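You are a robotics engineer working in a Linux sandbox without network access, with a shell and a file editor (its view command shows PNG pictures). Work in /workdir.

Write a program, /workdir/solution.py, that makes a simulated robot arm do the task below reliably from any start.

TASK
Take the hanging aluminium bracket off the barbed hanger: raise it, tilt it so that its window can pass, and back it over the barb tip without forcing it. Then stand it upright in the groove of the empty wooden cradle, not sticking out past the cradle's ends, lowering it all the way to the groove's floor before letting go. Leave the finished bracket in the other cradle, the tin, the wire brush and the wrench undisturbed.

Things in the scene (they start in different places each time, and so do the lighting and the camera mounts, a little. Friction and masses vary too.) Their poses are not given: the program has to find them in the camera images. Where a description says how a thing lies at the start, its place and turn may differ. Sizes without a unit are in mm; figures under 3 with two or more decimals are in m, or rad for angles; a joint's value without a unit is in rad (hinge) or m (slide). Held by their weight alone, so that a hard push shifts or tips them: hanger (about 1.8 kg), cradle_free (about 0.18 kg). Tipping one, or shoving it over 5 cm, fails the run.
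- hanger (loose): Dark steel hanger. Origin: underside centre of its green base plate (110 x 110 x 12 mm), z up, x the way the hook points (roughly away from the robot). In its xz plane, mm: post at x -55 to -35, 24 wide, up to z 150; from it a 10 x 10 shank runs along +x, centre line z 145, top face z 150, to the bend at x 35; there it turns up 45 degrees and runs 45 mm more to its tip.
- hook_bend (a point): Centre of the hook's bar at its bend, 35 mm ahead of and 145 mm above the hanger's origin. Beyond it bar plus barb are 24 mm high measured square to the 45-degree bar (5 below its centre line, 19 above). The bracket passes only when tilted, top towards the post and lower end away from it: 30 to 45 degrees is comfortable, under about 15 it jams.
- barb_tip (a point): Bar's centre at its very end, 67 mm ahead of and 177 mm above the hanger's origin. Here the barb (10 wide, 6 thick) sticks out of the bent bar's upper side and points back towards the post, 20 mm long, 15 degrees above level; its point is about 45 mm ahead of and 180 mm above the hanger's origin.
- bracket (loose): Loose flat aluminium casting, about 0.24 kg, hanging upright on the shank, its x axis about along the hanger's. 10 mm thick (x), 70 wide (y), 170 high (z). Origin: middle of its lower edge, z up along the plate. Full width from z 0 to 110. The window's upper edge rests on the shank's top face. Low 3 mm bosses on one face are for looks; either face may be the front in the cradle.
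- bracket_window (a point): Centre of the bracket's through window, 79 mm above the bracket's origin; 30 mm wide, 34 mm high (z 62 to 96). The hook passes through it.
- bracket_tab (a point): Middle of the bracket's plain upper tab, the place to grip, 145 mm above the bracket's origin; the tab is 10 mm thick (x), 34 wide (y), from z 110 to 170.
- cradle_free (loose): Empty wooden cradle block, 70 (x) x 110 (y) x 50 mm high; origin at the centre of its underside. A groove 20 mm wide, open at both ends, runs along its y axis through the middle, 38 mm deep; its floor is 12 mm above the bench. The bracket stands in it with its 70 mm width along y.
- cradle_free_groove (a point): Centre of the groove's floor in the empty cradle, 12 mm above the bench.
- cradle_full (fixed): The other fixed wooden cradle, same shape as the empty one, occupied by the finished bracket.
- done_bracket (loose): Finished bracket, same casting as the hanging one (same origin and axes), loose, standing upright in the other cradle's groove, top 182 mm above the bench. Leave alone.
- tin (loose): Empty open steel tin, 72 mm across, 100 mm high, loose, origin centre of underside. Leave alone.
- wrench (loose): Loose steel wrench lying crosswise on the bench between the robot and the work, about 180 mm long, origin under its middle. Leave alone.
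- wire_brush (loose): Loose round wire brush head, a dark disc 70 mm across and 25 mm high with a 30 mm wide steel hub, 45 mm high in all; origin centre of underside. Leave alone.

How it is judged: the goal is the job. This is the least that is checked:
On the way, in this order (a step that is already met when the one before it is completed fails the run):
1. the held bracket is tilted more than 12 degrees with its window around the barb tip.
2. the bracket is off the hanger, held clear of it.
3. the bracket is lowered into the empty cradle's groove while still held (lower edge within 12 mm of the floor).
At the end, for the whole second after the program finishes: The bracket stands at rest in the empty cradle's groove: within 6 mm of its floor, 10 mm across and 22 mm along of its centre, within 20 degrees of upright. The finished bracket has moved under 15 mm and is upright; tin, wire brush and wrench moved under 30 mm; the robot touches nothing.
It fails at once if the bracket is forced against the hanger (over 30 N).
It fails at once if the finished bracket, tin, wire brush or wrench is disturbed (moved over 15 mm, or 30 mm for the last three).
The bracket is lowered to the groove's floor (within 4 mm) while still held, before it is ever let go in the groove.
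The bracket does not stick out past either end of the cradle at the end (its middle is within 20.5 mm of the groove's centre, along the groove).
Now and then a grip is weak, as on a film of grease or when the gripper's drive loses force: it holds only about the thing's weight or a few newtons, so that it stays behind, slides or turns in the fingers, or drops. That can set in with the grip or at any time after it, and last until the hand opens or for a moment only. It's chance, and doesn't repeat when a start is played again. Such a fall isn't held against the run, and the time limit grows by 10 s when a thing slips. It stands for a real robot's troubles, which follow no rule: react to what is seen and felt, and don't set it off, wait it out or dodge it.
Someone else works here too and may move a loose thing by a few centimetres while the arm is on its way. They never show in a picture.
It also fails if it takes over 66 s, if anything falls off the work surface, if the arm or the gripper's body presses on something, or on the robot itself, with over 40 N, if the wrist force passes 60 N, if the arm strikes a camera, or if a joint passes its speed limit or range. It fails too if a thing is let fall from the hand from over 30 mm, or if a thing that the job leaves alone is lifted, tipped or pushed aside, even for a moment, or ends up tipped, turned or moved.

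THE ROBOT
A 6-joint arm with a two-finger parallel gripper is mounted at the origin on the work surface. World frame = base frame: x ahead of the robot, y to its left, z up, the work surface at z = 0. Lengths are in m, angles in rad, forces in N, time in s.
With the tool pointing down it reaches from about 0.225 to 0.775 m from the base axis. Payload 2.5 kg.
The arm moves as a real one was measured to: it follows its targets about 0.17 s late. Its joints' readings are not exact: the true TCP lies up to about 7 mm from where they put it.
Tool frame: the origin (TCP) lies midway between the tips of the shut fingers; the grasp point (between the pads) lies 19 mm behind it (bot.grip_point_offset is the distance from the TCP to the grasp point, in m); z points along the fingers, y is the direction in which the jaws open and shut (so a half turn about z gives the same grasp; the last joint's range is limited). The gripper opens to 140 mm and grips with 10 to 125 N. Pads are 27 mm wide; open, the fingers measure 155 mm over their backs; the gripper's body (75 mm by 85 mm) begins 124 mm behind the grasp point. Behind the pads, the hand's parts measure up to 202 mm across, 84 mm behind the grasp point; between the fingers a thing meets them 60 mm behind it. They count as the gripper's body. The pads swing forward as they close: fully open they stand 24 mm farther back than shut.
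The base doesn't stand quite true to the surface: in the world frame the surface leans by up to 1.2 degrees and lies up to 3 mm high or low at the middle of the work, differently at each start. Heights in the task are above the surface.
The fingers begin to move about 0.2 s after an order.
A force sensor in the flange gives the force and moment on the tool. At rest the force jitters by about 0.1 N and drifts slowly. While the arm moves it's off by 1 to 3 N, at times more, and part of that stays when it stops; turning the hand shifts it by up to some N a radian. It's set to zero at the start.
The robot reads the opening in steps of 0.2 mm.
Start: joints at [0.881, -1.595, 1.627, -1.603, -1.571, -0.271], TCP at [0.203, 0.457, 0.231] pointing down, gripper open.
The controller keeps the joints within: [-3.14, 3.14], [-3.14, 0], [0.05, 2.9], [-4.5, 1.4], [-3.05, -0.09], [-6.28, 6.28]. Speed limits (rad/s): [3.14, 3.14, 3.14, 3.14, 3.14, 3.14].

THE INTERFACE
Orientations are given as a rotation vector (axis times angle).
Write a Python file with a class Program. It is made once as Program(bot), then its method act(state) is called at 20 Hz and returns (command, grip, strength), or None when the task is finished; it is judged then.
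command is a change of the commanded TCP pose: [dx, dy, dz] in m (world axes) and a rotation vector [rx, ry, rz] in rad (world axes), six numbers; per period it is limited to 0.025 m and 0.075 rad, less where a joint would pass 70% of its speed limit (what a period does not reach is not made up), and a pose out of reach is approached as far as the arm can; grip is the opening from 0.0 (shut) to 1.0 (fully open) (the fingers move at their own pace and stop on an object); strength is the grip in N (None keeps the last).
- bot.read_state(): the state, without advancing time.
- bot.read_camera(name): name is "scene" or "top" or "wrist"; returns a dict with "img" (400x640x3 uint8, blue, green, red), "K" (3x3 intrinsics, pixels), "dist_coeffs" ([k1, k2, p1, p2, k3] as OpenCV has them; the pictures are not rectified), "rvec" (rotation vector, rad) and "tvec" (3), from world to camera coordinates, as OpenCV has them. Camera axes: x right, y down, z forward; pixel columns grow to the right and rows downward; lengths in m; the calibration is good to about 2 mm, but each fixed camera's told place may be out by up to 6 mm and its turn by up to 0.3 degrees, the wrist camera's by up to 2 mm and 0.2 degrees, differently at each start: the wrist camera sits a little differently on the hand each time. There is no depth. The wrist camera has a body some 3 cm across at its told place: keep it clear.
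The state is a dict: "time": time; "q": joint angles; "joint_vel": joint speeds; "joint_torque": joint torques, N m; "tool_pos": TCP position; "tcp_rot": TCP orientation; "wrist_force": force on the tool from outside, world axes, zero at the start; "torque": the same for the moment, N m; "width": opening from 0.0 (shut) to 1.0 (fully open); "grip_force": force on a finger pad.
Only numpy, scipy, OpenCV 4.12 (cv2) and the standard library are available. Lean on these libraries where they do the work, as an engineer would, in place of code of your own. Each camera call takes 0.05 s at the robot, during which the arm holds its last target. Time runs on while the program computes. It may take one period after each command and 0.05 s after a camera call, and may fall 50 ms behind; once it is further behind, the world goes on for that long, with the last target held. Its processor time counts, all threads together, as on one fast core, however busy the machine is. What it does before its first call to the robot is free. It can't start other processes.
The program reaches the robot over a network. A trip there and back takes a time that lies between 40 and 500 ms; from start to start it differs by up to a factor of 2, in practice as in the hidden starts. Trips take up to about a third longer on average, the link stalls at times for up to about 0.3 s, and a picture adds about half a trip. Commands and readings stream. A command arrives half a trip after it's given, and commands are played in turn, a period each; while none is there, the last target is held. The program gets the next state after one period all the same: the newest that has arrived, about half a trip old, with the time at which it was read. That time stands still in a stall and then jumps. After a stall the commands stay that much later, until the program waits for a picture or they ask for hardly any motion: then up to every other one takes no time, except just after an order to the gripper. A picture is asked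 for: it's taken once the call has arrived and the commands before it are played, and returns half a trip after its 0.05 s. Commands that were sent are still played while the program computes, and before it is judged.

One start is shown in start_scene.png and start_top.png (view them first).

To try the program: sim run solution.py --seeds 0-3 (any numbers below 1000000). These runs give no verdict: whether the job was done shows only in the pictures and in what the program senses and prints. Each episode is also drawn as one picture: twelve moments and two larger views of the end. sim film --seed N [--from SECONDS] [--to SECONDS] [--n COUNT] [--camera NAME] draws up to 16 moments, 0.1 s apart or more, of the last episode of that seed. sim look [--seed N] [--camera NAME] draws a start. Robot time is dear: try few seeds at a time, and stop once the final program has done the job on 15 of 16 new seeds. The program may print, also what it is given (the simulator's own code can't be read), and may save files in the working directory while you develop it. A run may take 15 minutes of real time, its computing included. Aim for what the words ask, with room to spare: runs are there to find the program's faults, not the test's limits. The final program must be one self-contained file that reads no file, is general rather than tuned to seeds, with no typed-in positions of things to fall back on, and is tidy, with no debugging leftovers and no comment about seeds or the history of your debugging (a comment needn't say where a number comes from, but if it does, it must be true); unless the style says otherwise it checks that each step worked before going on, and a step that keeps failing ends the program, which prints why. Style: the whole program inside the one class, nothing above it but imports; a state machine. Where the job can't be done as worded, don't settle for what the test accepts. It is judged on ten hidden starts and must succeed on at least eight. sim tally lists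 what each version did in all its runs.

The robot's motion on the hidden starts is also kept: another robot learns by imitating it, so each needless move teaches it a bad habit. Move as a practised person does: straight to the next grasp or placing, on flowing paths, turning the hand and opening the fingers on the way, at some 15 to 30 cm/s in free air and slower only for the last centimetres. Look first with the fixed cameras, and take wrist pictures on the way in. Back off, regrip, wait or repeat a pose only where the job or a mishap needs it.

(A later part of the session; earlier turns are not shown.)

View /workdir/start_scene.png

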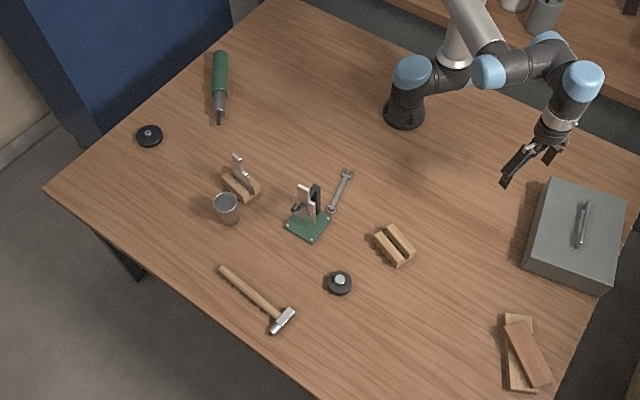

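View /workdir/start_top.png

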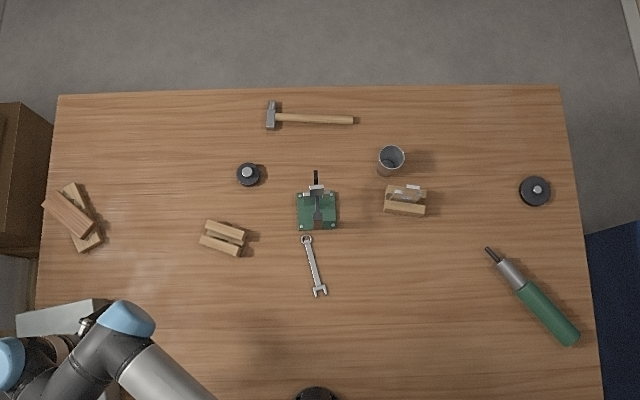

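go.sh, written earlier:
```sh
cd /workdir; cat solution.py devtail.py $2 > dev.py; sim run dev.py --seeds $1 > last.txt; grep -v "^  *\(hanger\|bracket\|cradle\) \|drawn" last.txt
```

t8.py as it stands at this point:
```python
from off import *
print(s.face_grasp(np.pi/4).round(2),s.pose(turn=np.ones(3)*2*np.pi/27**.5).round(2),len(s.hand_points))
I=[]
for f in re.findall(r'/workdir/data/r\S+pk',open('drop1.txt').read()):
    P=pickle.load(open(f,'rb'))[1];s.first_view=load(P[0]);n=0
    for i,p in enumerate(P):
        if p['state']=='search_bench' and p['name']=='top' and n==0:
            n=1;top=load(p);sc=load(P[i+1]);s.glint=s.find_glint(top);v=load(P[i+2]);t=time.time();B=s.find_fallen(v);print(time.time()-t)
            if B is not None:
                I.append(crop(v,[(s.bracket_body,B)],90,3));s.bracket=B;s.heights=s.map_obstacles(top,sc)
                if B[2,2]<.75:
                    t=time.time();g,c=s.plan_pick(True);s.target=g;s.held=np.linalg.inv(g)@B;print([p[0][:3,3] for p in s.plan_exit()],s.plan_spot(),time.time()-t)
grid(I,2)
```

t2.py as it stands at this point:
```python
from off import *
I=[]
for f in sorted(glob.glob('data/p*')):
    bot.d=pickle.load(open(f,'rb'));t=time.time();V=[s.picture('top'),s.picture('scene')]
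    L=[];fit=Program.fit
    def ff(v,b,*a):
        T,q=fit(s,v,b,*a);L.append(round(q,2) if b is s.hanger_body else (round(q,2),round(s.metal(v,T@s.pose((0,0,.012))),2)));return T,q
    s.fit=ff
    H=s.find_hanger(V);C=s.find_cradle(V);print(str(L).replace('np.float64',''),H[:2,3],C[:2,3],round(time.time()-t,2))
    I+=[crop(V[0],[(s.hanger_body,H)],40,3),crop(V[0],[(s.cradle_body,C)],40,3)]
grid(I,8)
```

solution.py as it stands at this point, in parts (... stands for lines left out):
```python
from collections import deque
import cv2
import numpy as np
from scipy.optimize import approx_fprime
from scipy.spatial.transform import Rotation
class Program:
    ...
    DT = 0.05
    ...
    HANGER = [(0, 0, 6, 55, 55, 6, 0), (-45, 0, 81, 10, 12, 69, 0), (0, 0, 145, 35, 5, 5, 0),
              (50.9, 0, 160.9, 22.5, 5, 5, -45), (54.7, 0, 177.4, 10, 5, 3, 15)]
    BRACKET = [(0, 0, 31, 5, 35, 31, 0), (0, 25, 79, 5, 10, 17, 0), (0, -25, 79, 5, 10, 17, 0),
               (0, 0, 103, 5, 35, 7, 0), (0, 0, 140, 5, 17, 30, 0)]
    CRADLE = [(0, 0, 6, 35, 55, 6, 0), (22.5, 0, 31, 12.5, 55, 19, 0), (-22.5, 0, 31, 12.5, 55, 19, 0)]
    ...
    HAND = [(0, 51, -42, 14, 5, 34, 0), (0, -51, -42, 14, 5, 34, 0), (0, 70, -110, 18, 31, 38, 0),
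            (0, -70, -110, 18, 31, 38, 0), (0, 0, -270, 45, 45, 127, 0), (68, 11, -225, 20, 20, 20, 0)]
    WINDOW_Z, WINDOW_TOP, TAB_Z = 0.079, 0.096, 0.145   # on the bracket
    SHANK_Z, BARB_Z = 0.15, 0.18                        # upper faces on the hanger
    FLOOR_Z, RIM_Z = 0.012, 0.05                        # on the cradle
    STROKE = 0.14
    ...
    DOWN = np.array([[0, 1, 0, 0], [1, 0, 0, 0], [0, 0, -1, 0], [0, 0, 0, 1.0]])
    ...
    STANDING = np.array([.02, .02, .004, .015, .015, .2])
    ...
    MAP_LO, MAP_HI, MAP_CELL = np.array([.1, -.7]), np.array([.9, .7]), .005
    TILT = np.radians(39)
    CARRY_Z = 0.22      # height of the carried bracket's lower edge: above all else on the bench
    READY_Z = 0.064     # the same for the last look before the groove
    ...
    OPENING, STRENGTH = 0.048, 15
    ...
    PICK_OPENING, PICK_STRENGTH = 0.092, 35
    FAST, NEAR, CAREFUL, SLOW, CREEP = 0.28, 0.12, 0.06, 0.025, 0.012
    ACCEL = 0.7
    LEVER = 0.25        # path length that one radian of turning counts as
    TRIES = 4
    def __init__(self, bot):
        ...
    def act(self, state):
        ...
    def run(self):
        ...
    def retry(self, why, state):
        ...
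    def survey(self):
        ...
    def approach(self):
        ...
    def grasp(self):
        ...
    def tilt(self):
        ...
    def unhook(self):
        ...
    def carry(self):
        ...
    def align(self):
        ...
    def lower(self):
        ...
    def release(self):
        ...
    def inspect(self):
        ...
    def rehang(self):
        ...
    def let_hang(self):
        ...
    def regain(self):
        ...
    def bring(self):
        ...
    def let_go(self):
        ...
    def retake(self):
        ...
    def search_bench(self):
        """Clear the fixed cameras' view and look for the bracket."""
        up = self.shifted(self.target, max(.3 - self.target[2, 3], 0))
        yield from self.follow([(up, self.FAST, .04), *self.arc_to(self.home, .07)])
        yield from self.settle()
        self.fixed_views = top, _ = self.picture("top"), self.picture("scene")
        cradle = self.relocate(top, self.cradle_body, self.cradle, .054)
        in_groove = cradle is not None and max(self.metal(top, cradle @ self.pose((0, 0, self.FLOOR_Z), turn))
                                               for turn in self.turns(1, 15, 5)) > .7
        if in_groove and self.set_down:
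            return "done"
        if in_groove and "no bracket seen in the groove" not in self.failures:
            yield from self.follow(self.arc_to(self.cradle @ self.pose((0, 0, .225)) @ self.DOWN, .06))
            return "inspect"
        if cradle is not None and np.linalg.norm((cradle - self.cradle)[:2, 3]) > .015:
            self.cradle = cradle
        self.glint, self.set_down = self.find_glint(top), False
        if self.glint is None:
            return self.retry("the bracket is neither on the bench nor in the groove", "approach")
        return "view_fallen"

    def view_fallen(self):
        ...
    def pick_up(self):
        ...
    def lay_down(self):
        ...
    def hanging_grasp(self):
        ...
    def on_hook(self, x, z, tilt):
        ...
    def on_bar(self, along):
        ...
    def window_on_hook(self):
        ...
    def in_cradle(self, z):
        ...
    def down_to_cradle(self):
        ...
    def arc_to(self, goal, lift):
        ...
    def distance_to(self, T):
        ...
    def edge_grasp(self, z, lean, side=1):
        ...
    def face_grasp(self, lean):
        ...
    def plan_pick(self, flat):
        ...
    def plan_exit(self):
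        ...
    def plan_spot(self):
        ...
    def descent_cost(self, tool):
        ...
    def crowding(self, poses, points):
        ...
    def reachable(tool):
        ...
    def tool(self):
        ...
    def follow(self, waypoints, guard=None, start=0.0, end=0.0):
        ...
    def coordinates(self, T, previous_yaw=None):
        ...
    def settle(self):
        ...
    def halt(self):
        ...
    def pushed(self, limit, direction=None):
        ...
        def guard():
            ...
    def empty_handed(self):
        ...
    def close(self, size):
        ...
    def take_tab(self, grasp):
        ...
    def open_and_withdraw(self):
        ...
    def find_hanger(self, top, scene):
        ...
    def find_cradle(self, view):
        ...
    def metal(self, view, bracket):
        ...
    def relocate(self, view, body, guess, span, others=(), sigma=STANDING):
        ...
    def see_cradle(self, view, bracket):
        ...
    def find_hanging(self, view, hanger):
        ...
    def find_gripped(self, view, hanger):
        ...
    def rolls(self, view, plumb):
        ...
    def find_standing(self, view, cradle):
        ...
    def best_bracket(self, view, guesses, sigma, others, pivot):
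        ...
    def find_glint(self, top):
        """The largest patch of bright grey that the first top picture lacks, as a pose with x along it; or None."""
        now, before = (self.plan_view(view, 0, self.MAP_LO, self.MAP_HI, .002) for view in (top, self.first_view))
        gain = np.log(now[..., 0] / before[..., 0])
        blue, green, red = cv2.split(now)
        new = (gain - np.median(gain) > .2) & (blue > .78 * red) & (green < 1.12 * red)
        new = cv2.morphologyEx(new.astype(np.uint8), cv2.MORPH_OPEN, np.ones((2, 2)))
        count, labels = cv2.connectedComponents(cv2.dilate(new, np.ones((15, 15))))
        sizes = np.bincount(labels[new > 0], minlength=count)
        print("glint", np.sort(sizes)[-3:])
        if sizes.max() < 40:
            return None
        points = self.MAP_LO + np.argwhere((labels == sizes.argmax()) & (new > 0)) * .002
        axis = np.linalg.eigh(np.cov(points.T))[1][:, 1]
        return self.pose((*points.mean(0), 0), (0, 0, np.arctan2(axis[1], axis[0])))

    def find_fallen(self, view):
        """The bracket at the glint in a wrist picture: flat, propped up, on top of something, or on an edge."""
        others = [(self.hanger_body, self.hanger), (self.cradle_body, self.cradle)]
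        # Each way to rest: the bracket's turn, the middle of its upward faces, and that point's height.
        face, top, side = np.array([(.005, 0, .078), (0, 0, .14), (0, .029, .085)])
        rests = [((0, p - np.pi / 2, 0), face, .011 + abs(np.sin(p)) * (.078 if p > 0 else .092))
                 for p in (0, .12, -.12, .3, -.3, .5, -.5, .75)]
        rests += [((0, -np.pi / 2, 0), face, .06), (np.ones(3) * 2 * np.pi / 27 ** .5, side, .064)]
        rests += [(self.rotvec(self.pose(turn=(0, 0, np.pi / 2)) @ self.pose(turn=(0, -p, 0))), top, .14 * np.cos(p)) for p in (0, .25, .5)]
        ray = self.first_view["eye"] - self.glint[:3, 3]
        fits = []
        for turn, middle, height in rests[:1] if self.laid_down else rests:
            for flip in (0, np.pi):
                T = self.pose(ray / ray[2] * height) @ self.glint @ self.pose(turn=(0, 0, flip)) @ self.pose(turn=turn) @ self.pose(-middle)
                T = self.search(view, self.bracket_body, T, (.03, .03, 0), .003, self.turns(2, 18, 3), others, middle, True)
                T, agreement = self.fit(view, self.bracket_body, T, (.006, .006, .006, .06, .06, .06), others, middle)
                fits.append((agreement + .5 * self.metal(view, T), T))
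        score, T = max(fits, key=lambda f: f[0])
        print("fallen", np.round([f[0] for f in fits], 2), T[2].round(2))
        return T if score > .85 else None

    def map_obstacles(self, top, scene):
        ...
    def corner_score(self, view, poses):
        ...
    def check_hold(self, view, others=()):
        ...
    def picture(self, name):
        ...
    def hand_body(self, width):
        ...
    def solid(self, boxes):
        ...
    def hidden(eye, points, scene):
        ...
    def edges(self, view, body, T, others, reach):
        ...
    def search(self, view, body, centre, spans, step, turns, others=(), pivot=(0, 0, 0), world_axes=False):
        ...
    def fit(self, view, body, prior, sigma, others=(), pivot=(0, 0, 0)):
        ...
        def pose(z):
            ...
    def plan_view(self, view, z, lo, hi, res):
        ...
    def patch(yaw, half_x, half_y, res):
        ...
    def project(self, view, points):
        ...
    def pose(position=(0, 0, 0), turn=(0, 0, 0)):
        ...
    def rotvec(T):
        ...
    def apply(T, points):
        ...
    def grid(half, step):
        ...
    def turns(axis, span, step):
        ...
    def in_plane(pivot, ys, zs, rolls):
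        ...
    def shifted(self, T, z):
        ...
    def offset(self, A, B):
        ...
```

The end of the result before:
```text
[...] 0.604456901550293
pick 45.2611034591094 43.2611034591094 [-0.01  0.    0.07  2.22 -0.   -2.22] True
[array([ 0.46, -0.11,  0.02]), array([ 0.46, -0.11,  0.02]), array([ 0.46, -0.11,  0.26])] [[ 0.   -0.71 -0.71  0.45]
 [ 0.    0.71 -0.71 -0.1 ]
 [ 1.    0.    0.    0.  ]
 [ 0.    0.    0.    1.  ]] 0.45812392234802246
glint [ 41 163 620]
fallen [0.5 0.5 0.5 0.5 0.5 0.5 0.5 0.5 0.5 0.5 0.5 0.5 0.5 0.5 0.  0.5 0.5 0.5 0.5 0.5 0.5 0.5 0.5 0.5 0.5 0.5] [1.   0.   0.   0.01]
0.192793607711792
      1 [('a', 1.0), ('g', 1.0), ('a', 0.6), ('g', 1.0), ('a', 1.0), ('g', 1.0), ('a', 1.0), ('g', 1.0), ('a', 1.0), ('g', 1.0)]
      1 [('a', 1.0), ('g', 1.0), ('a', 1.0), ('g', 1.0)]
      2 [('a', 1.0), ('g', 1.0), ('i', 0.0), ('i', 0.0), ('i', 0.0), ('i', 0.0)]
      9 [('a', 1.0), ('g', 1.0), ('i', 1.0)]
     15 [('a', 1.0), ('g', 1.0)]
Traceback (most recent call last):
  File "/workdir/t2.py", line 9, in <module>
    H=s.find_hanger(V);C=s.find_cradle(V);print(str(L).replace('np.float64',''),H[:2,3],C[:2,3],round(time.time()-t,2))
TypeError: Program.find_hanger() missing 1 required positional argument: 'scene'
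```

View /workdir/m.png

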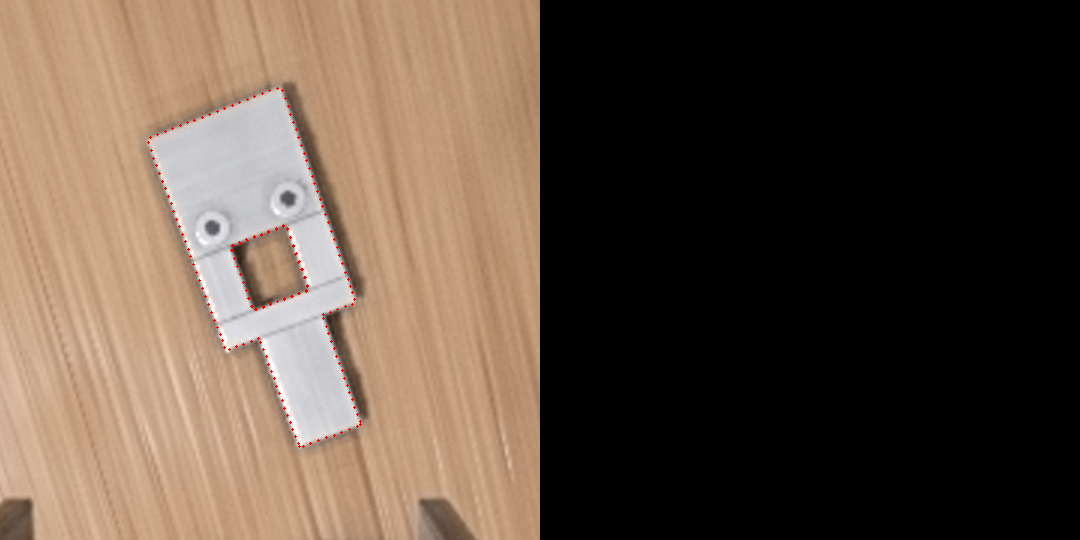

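```bash
cd /workdir; python3 - <<'E'
s=open('/workdir/solution.py').read()
def rep(a,b):
    global s
    assert s.count(a)==1,(a,s.count(a));s=s.replace(a,b)
rep('''        count, labels =''','''        # The parked hand's opening differs between the pictures.
        eye, hand = top["eye"], self.home[:3, 3]
        cell = ((eye + (hand - eye) * eye[2] / (eye - hand)[2])[:2] - self.MAP_LO) / .002
        cv2.circle(new, (int(cell[1]), int(cell[0])), 90, 0, -1)
        self.dbg=np.hstack([now.clip(0,255).astype('u1'),cv2.merge([new*255]*3)])
        count, labels =''')
open('/workdir/solution.py','w').write(s)
E
sed -i 's/s.glint=s.find_glint(top);/s.home=s.pose((.203,.457,.231));s.glint=s.find_glint(top);J.append(s.dbg);/; s/^I=\[\]/I=[];J=[]/; s/^grid(I,2)/grid(I,2,"m2.png");grid(J,1)/' t8.py; sed -i 's/find_hanger(V)/find_hanger(*V)/;s/find_cradle(V)/find_cradle(V[0])/' t2.py;  OMP_NUM_THREADS=1 python3 t2.py | cut -c1-130;OMP_NUM_THREADS=1 python3 t8.py | tail -4; sed -i '/self.dbg=/d' solution.py
```

View /workdir/m.png

```text
[(0.46), (0.72), (0.48), ((0.84), (0.0)), ((0.85), (0.62)), ((0.19), (0.0))] [0.51 0.32] [0.67 0.05] 0.24
[(0.38), (0.66), (0.48), ((0.9), (0.0)), ((0.21), (0.0)), ((0.7), (0.93))] [ 0.41 -0.29] [0.48 0.03] 0.23
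[(0.56), (0.69), (0.5), ((0.9), (0.0)), ((0.8), (0.93)), ((0.3), (0.0))] [ 0.47 -0.2 ] [ 0.69 -0.02] 0.22
[(0.52), (0.78), (0.6), ((0.83), (0.0)), ((0.75), (0.5)), ((0.24), (0.0))] [0.53 0.06] [0.57 0.26] 0.22
[(0.5), (0.75), (0.58), ((0.83), (0.0)), ((0.23), (0.0)), ((0.39), (0.0))] [0.55 0.06] [ 0.55 -0.31] 0.21
[(0.4), (0.69), (0.39), ((0.92), (0.0)), ((0.8), (0.84)), ((0.31), (0.0))] [0.52 0.19] [ 0.54 -0.09] 0.21
[(0.39), (0.59), (0.45), ((0.65), (0.0)), ((0.87), (0.76)), ((0.3), (0.0))] [ 0.48 -0.33] [0.54 0.31] 0.22
[(0.48), (0.7), (0.49), ((0.89), (0.0)), ((0.72), (0.87)), ((0.2), (0.0))] [ 0.44 -0.31] [0.55 0.12] 0.22
[(0.5), (0.66), (0.46), ((0.77), (0.0)), ((0.82), (0.86)), ((0.31), (0.0))] [0.38 0.4 ] [ 0.47 -0.2 ] 0.22
[(0.4), (0.66), (0.53), ((0.92), (0.0)), ((0.24), (0.0)), ((0.17), (0.0))] [ 0.44 -0.22] [0.49 0.15] 0.22
[(0.5), (0.73), (0.44), ((0.94), (0.0)), ((0.75), (0.8)), ((0.22), (0.0))] [ 0.52 -0.13] [0.63 0.08] 0.22
[(0.47), (0.7), (0.48), ((0.75), (0.0)), ((0.84), (0.62)), ((0.23), (0.0))] [ 0.38 -0.33] [0.44 0.11] 0.22
[(0.5), (0.72), (0.47), ((0.87), (0.0)), ((0.45), (0.0)), ((0.19), (0.0))] [ 0.43 -0.19] [0.65 0.03] 0.22
[(0.5), (0.68), (0.46), ((0.94), (0.0)), ((0.73), (0.79)), ((0.43), (0.0))] [0.43 0.17] [0.68 0.1 ] 0.22
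[(0.61), (0.78), (0.53), ((0.79), (0.0)), ((0.76), (0.93)), ((0.26), (0.0))] [ 0.51 -0.01] [0.43 0.33] 0.23
[(0.39), (0.68), (0.37), ((0.76), (0.0)), ((0.77), (0.82)), ((0.38), (0.0))] [0.44 0.17] [ 0.48 -0.23] 0.22
 [ 0.    0.    0.    1.  ]] 0.44080209732055664
glint [ 32  41 163]
fallen [0.28 0.24 0.27 0.21 0.21 0.25 0.26 0.19 0.21 0.34 0.23 0.2  0.23 0.24 0.23 0.24 0.18 0.24 0.21 0.21 0.88 0.89 0.18 0.38 0.2  0.88] [-0.04 -0.01  1.    0.  ]
0.5510632991790771
```

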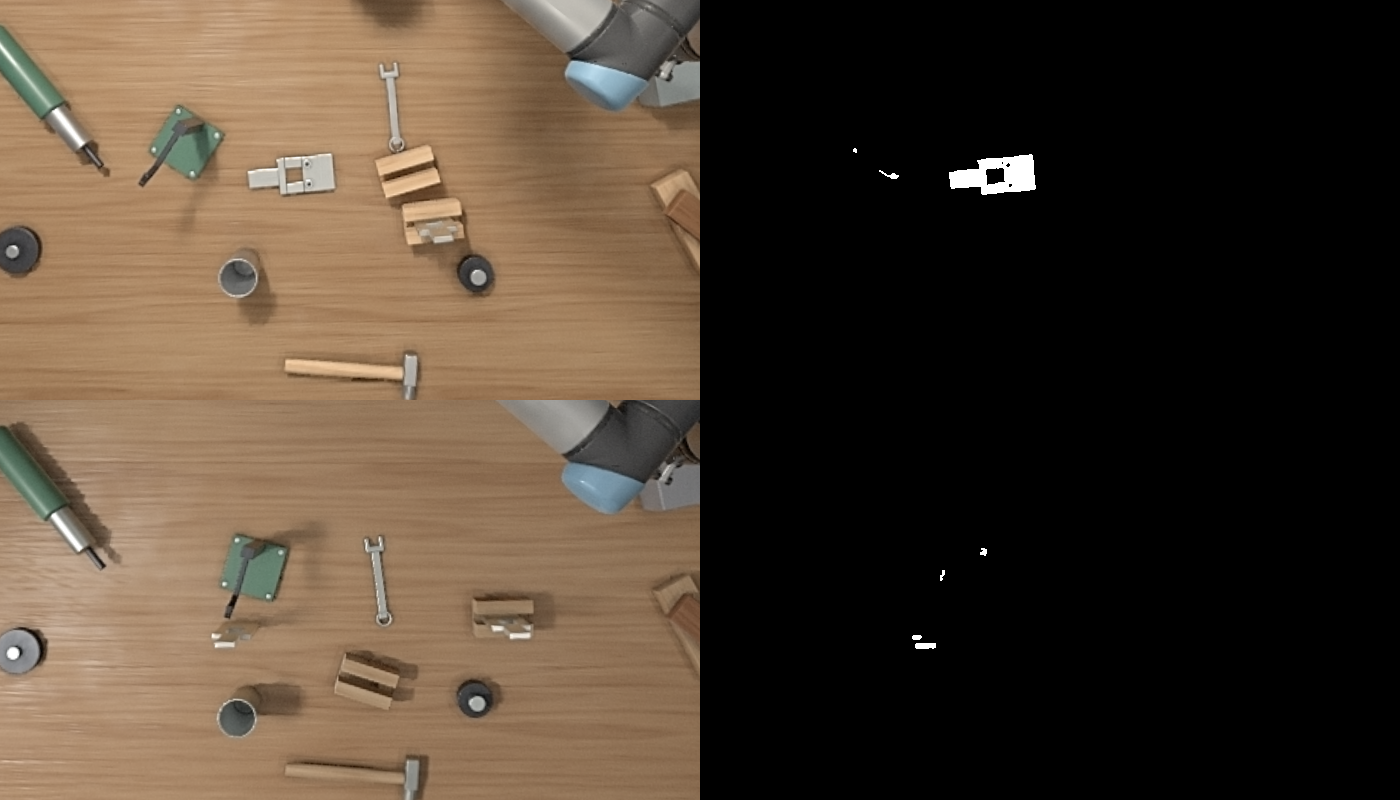

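```bash
cd /workdir; sed -i 's/return T if score > .85 else None/return T if score > .8 else None/; s/self.turns(2, 18, 3), others, middle, True/self.turns(2, 27, 3), others, middle, True/; s/if sizes.max() < 40/if sizes.max() < 60/; s/self.turns(1, 15, 5)) > .7/self.turns(1, 15, 5)) > .45/' solution.py
bash go.sh 10-15 drop.py | grep -v "best\|window\|survey\|data/r\|printed"; cp last.txt drop2.txt
```

```text
seed 10: ran (19.62 s, 0.48 s of it while the program computed)
  peaks (forces smoothed over 0.04 s; joint_speed as a share of its limit): {'wrist_N': 16.9, 'joint_speed': 0.48}
    [0.0] approach
    [3.6] grasp
    [5.2] tilt
    [6.8] unhook
    [8.0] carry
    drop at 9.955607878857668
    [10.5] align
    [10.5] lower
    10.8 s: the bracket left the fingers
    [10.8] let_go
    [11.8] inspect
    11.8 s: the bracket is in the groove but was not set down in its middle
    [11.8] retake
    [14.7] align
    [14.7] lower
    seated 0.0010990061959252895 -0.00010823132588776152 -0.0016773816155708204 True
    [16.9] release
    [18.0] inspect
    END done
seed 11: ran (67.28 s, 2.34 s of it while the program computed)
  peaks (forces smoothed over 0.04 s; joint_speed as a share of its limit): {'wrist_N': 43.12, 'joint_speed': 0.46}
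    [0.0] approach
    [4.1] grasp
    [5.7] tilt
    [7.2] unhook
    [8.3] carry
    drop at 9.155358182584617
    10.1 s: the carried bracket slipped or met something
    [10.1] regain
    [10.1] let_go
    [10.1] search_bench
    glint [   0 2198]
    [14.1] view_fallen
    fallen [1.46 1.01 1.46 1.02 1.46 0.99 1.44 0.74 1.3  0.82 1.08 0.83 1.2  0.8
     1.12 0.57 1.3  0.69 0.76 0.48 0.72 0.41 0.82 0.3  0.7  0.52] [ 1.   -0.02  0.04  0.01]
    [19.2] pick_up
    pick 52.84016930950826 45.2611034591094 [-0.005  0.     0.108  1.802 -0.    -2.573] True
    [27.1] lay_down
    [33.5] view_fallen
    fallen [1.48 0.67] [ 1.   -0.01  0.01  0.01]
    [38.3] pick_up
    pick 55.2611034591094 45.2611034591094 [ 0.003  0.     0.087  2.996 -0.    -0.945] False
    [46.6] bring
    [51.3] align
    [51.3] lower
    55.3 s: the bracket did not reach the middle of the groove's floor
    [55.3] align
    [55.3] lower
    58.7 s: the bracket did not reach the middle of the groove's floor
    [58.7] align
    [58.7] lower
    62.1 s: the bracket did not reach the middle of the groove's floor
    [62.1] align
    [62.1] lower
    Giving up: the bracket did not reach the middle of the groove's floor, 4 times.
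    END failed
seed 12: ran (29.99 s, 1.41 s of it while the program computed)
  peaks (forces smoothed over 0.04 s; joint_speed as a share of its limit): {'wrist_N': 13.99, 'joint_speed': 0.45}
    [0.0] approach
    [3.7] grasp
    [5.2] tilt
    [6.7] unhook
    [7.8] carry
    drop at 8.26073713677593
    9.2 s: the carried bracket slipped or met something
    [9.2] regain
    [9.2] let_go
    [9.2] search_bench
    glint [ 32  41 163]
    [13.0] view_fallen
    fallen [0.27 0.2  0.27 0.19 0.22 0.23 0.29 0.31 0.28 0.2  0.18 0.28 0.24 0.31
     0.37 0.27 0.25 0.27 0.55 0.56 0.99 1.01 0.88 0.45 0.55 0.27] [ 0.01 -0.    1.    0.01]
    [17.4] retake
    [22.0] bring
    [25.2] align
    [25.2] lower
    seated 0.0010333094576456814 4.174735019105147e-05 -0.0011938627080951315 True
    [27.3] release
    [28.4] inspect
    END done
seed 13: ran (56.64 s, 2.48 s of it while the program computed)
  peaks (forces smoothed over 0.04 s; joint_speed as a share of its limit): {'wrist_N': 33.87, 'joint_speed': 0.43}; upsets: ['cradle_free was moved 32 mm at 9.0 s']
    [0.0] approach
    [2.6] grasp
    [4.0] tilt
    [5.5] unhook
    [6.6] carry
    drop at 8.027247243548219
    9.1 s: the carried bracket slipped or met something
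    [9.1] regain
    [9.1] let_go
    [10.6] inspect
    10.6 s: no bracket seen in the groove
    [10.6] search_bench
    glint [   8   12 2265]
    [14.6] view_fallen
    fallen [1.48 1.   1.48 0.74 1.48 0.99 1.46 0.66 1.47 0.85 1.15 0.66 1.21 0.8
     1.17 0.64 1.47 0.93 0.65 0.89 0.81 0.9  0.77 0.85 0.75 0.59] [ 1.   -0.    0.    0.01]
    [19.1] pick_up
    pick 2.5622720779386423 0.062272077938642145 [-0.01  -0.     0.025  2.221  0.    -2.221] True
    [28.1] lay_down
    [34.4] view_fallen
    fallen [1.48 0.97] [ 1.    0.   -0.    0.01]
    [37.0] pick_up
    pick 0.062272077938642145 0.062272077938642145 [ 1.000e-03 -0.000e+00  6.200e-02  2.902e+00 -0.000e+00 -1.202e+00] False
    [45.2] bring
    [49.1] align
    [49.1] lower
    seated 0.0002101676546678588 0.0005327813680303731 0.0342595488906154 True
    51.0 s: the bracket did not reach the middle of the groove's floor
    [51.0] align
    [51.0] lower
    seated -0.0061150210081178935 -0.00010168716375644204 -0.00011400732017951068 True
    [53.8] release
    [55.0] inspect
    END done
seed 14: stopped at 76.00 s: out of time (76.0 s, 3.79 s of it while the program computed)
  peaks (forces smoothed over 0.04 s; joint_speed as a share of its limit): {'wrist_N': 22.74, 'joint_speed': 0.43}
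    [0.0] approach
    [3.4] grasp
    [4.8] tilt
    [6.3] unhook
    [7.4] carry
    drop at 8.18451183116423
    9.2 s: the carried bracket slipped or met something
    [9.2] regain
    [9.2] let_go
    [9.2] search_bench
    glint [   0  200 2243]
    [12.3] view_fallen
    fallen [1.46 0.93 1.46 0.76 1.46 0.78 1.45 0.78 1.44 0.85 1.38 0.63 1.27 0.76
     0.95 0.71 1.46 0.84 0.51 0.49 0.93 0.96 0.81 0.83 0.48 0.55] [1.   0.   0.   0.01]
    [16.4] pick_up
    pick 19.93433792833751 0.08527207793864214 [-0.005  0.     0.035  1.802 -0.    -2.573] True
    [26.6] lay_down
    [32.8] view_fallen
    fallen [1.46 0.94] [ 1.   -0.01 -0.    0.01]
    [35.7] pick_up
    pick 0.08527207793864214 0.08527207793864214 [ 1.000e-03  0.000e+00  8.500e-02  2.902e+00 -0.000e+00 -1.202e+00] False
    43.2 s: the bracket left the fingers
    [43.2] let_go
    [43.2] search_bench
    glint [   0  201 2277]
    [48.8] view_fallen
    fallen [0.93 1.47 0.91 1.47 0.91 1.47 0.66 1.45 0.84 1.46 0.68 1.11 0.78 1.21
     0.36 1.14 0.78 1.46 0.4  0.6  0.66 0.69 0.54 0.78 0.44 0.36] [ 1.   -0.01 -0.01  0.01]
    [53.9] pick_up
    pick 2.085272077938642 0.08527207793864214 [-0.009  0.     0.075  2.221  0.    -2.221] True
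    [62.5] lay_down
    [67.2] view_fallen
    fallen [1.47 0.94] [ 1.   -0.01 -0.    0.01]
    [70.1] pick_up
    pick 0.08527207793864214 0.08527207793864214 [ 1.000e-03 -0.000e+00  8.500e-02  2.902e+00  0.000e+00 -1.202e+00] False
seed 15: ran (51.59 s, 5.12 s of it while the program computed)
  peaks (forces smoothed over 0.04 s; joint_speed as a share of its limit): {'wrist_N': 54.82, 'joint_speed': 0.42}
    [0.0] approach
    [2.5] grasp
    [3.9] tilt
    [5.3] unhook
    [6.4] carry
    drop at 8.200471289372137
    9.4 s: the carried bracket slipped or met something
    [9.4] regain
    [9.4] let_go
    [10.8] inspect
    10.8 s: no bracket seen in the groove
    [10.8] search_bench
    glint [   0  274 2191]
    [15.1] view_fallen
    fallen [0.99 1.46 0.96 1.46 0.98 1.46 0.7  1.42 0.86 1.44 0.81 1.33 0.7  1.24
     0.73 1.01 0.76 1.1  0.38 0.37 0.44 0.44 0.83 0.54 0.6  0.6 ] [1.   0.01 0.01 0.01]
    [19.4] pick_up
    pick 2.2611034591093935 0.2381034591093934 [ 0.003  0.     0.087  2.996 -0.    -0.945] False
    25.3 s: the fingers did not get the fallen bracket
    [25.3] view_fallen
    fallen [0.99 1.47 0.96 1.46 0.98 1.46 0.7  1.43 0.86 1.44 0.83 1.33 0.73 1.25
     0.73 0.96 0.68 1.12 0.38 0.37 0.45 0.43 0.86 0.53 0.6  0.58] [1.   0.01 0.01 0.01]
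    [27.6] pick_up
    pick 2.2611034591093935 0.2381034591093934 [ 0.003  0.     0.087  2.996  0.    -0.945] False
    33.7 s: the fingers did not get the fallen bracket
    [33.7] view_fallen
    fallen [0.99 1.47 0.96 1.46 0.98 1.46 0.69 1.43 0.86 1.44 0.82 1.33 0.69 1.17
     0.71 1.04 0.7  1.1  0.39 0.6  0.44 0.43 0.86 0.49 0.6  0.57] [1.   0.01 0.01 0.01]
    [36.0] pick_up
    pick 2.2611034591093935 0.2381034591093934 [ 0.003  0.     0.087  2.996  0.    -0.945] False
    41.9 s: the fingers did not get the fallen bracket
    [41.9] view_fallen
    fallen [0.99 1.47 0.73 1.46 0.98 1.46 0.7  1.43 0.86 1.44 0.83 1.33 0.7  1.19
     0.73 1.03 0.7  1.11 0.39 0.37 0.43 0.43 0.87 0.54 0.6  0.57] [1.   0.01 0.01 0.01]
    [44.2] pick_up
    pick 2.2611034591093935 0.2381034591093934 [ 0.003 -0.     0.087  2.996  0.    -0.945] False
    Giving up: the fingers did not get the fallen bracket, 4 times.
    END failed
6 run
```

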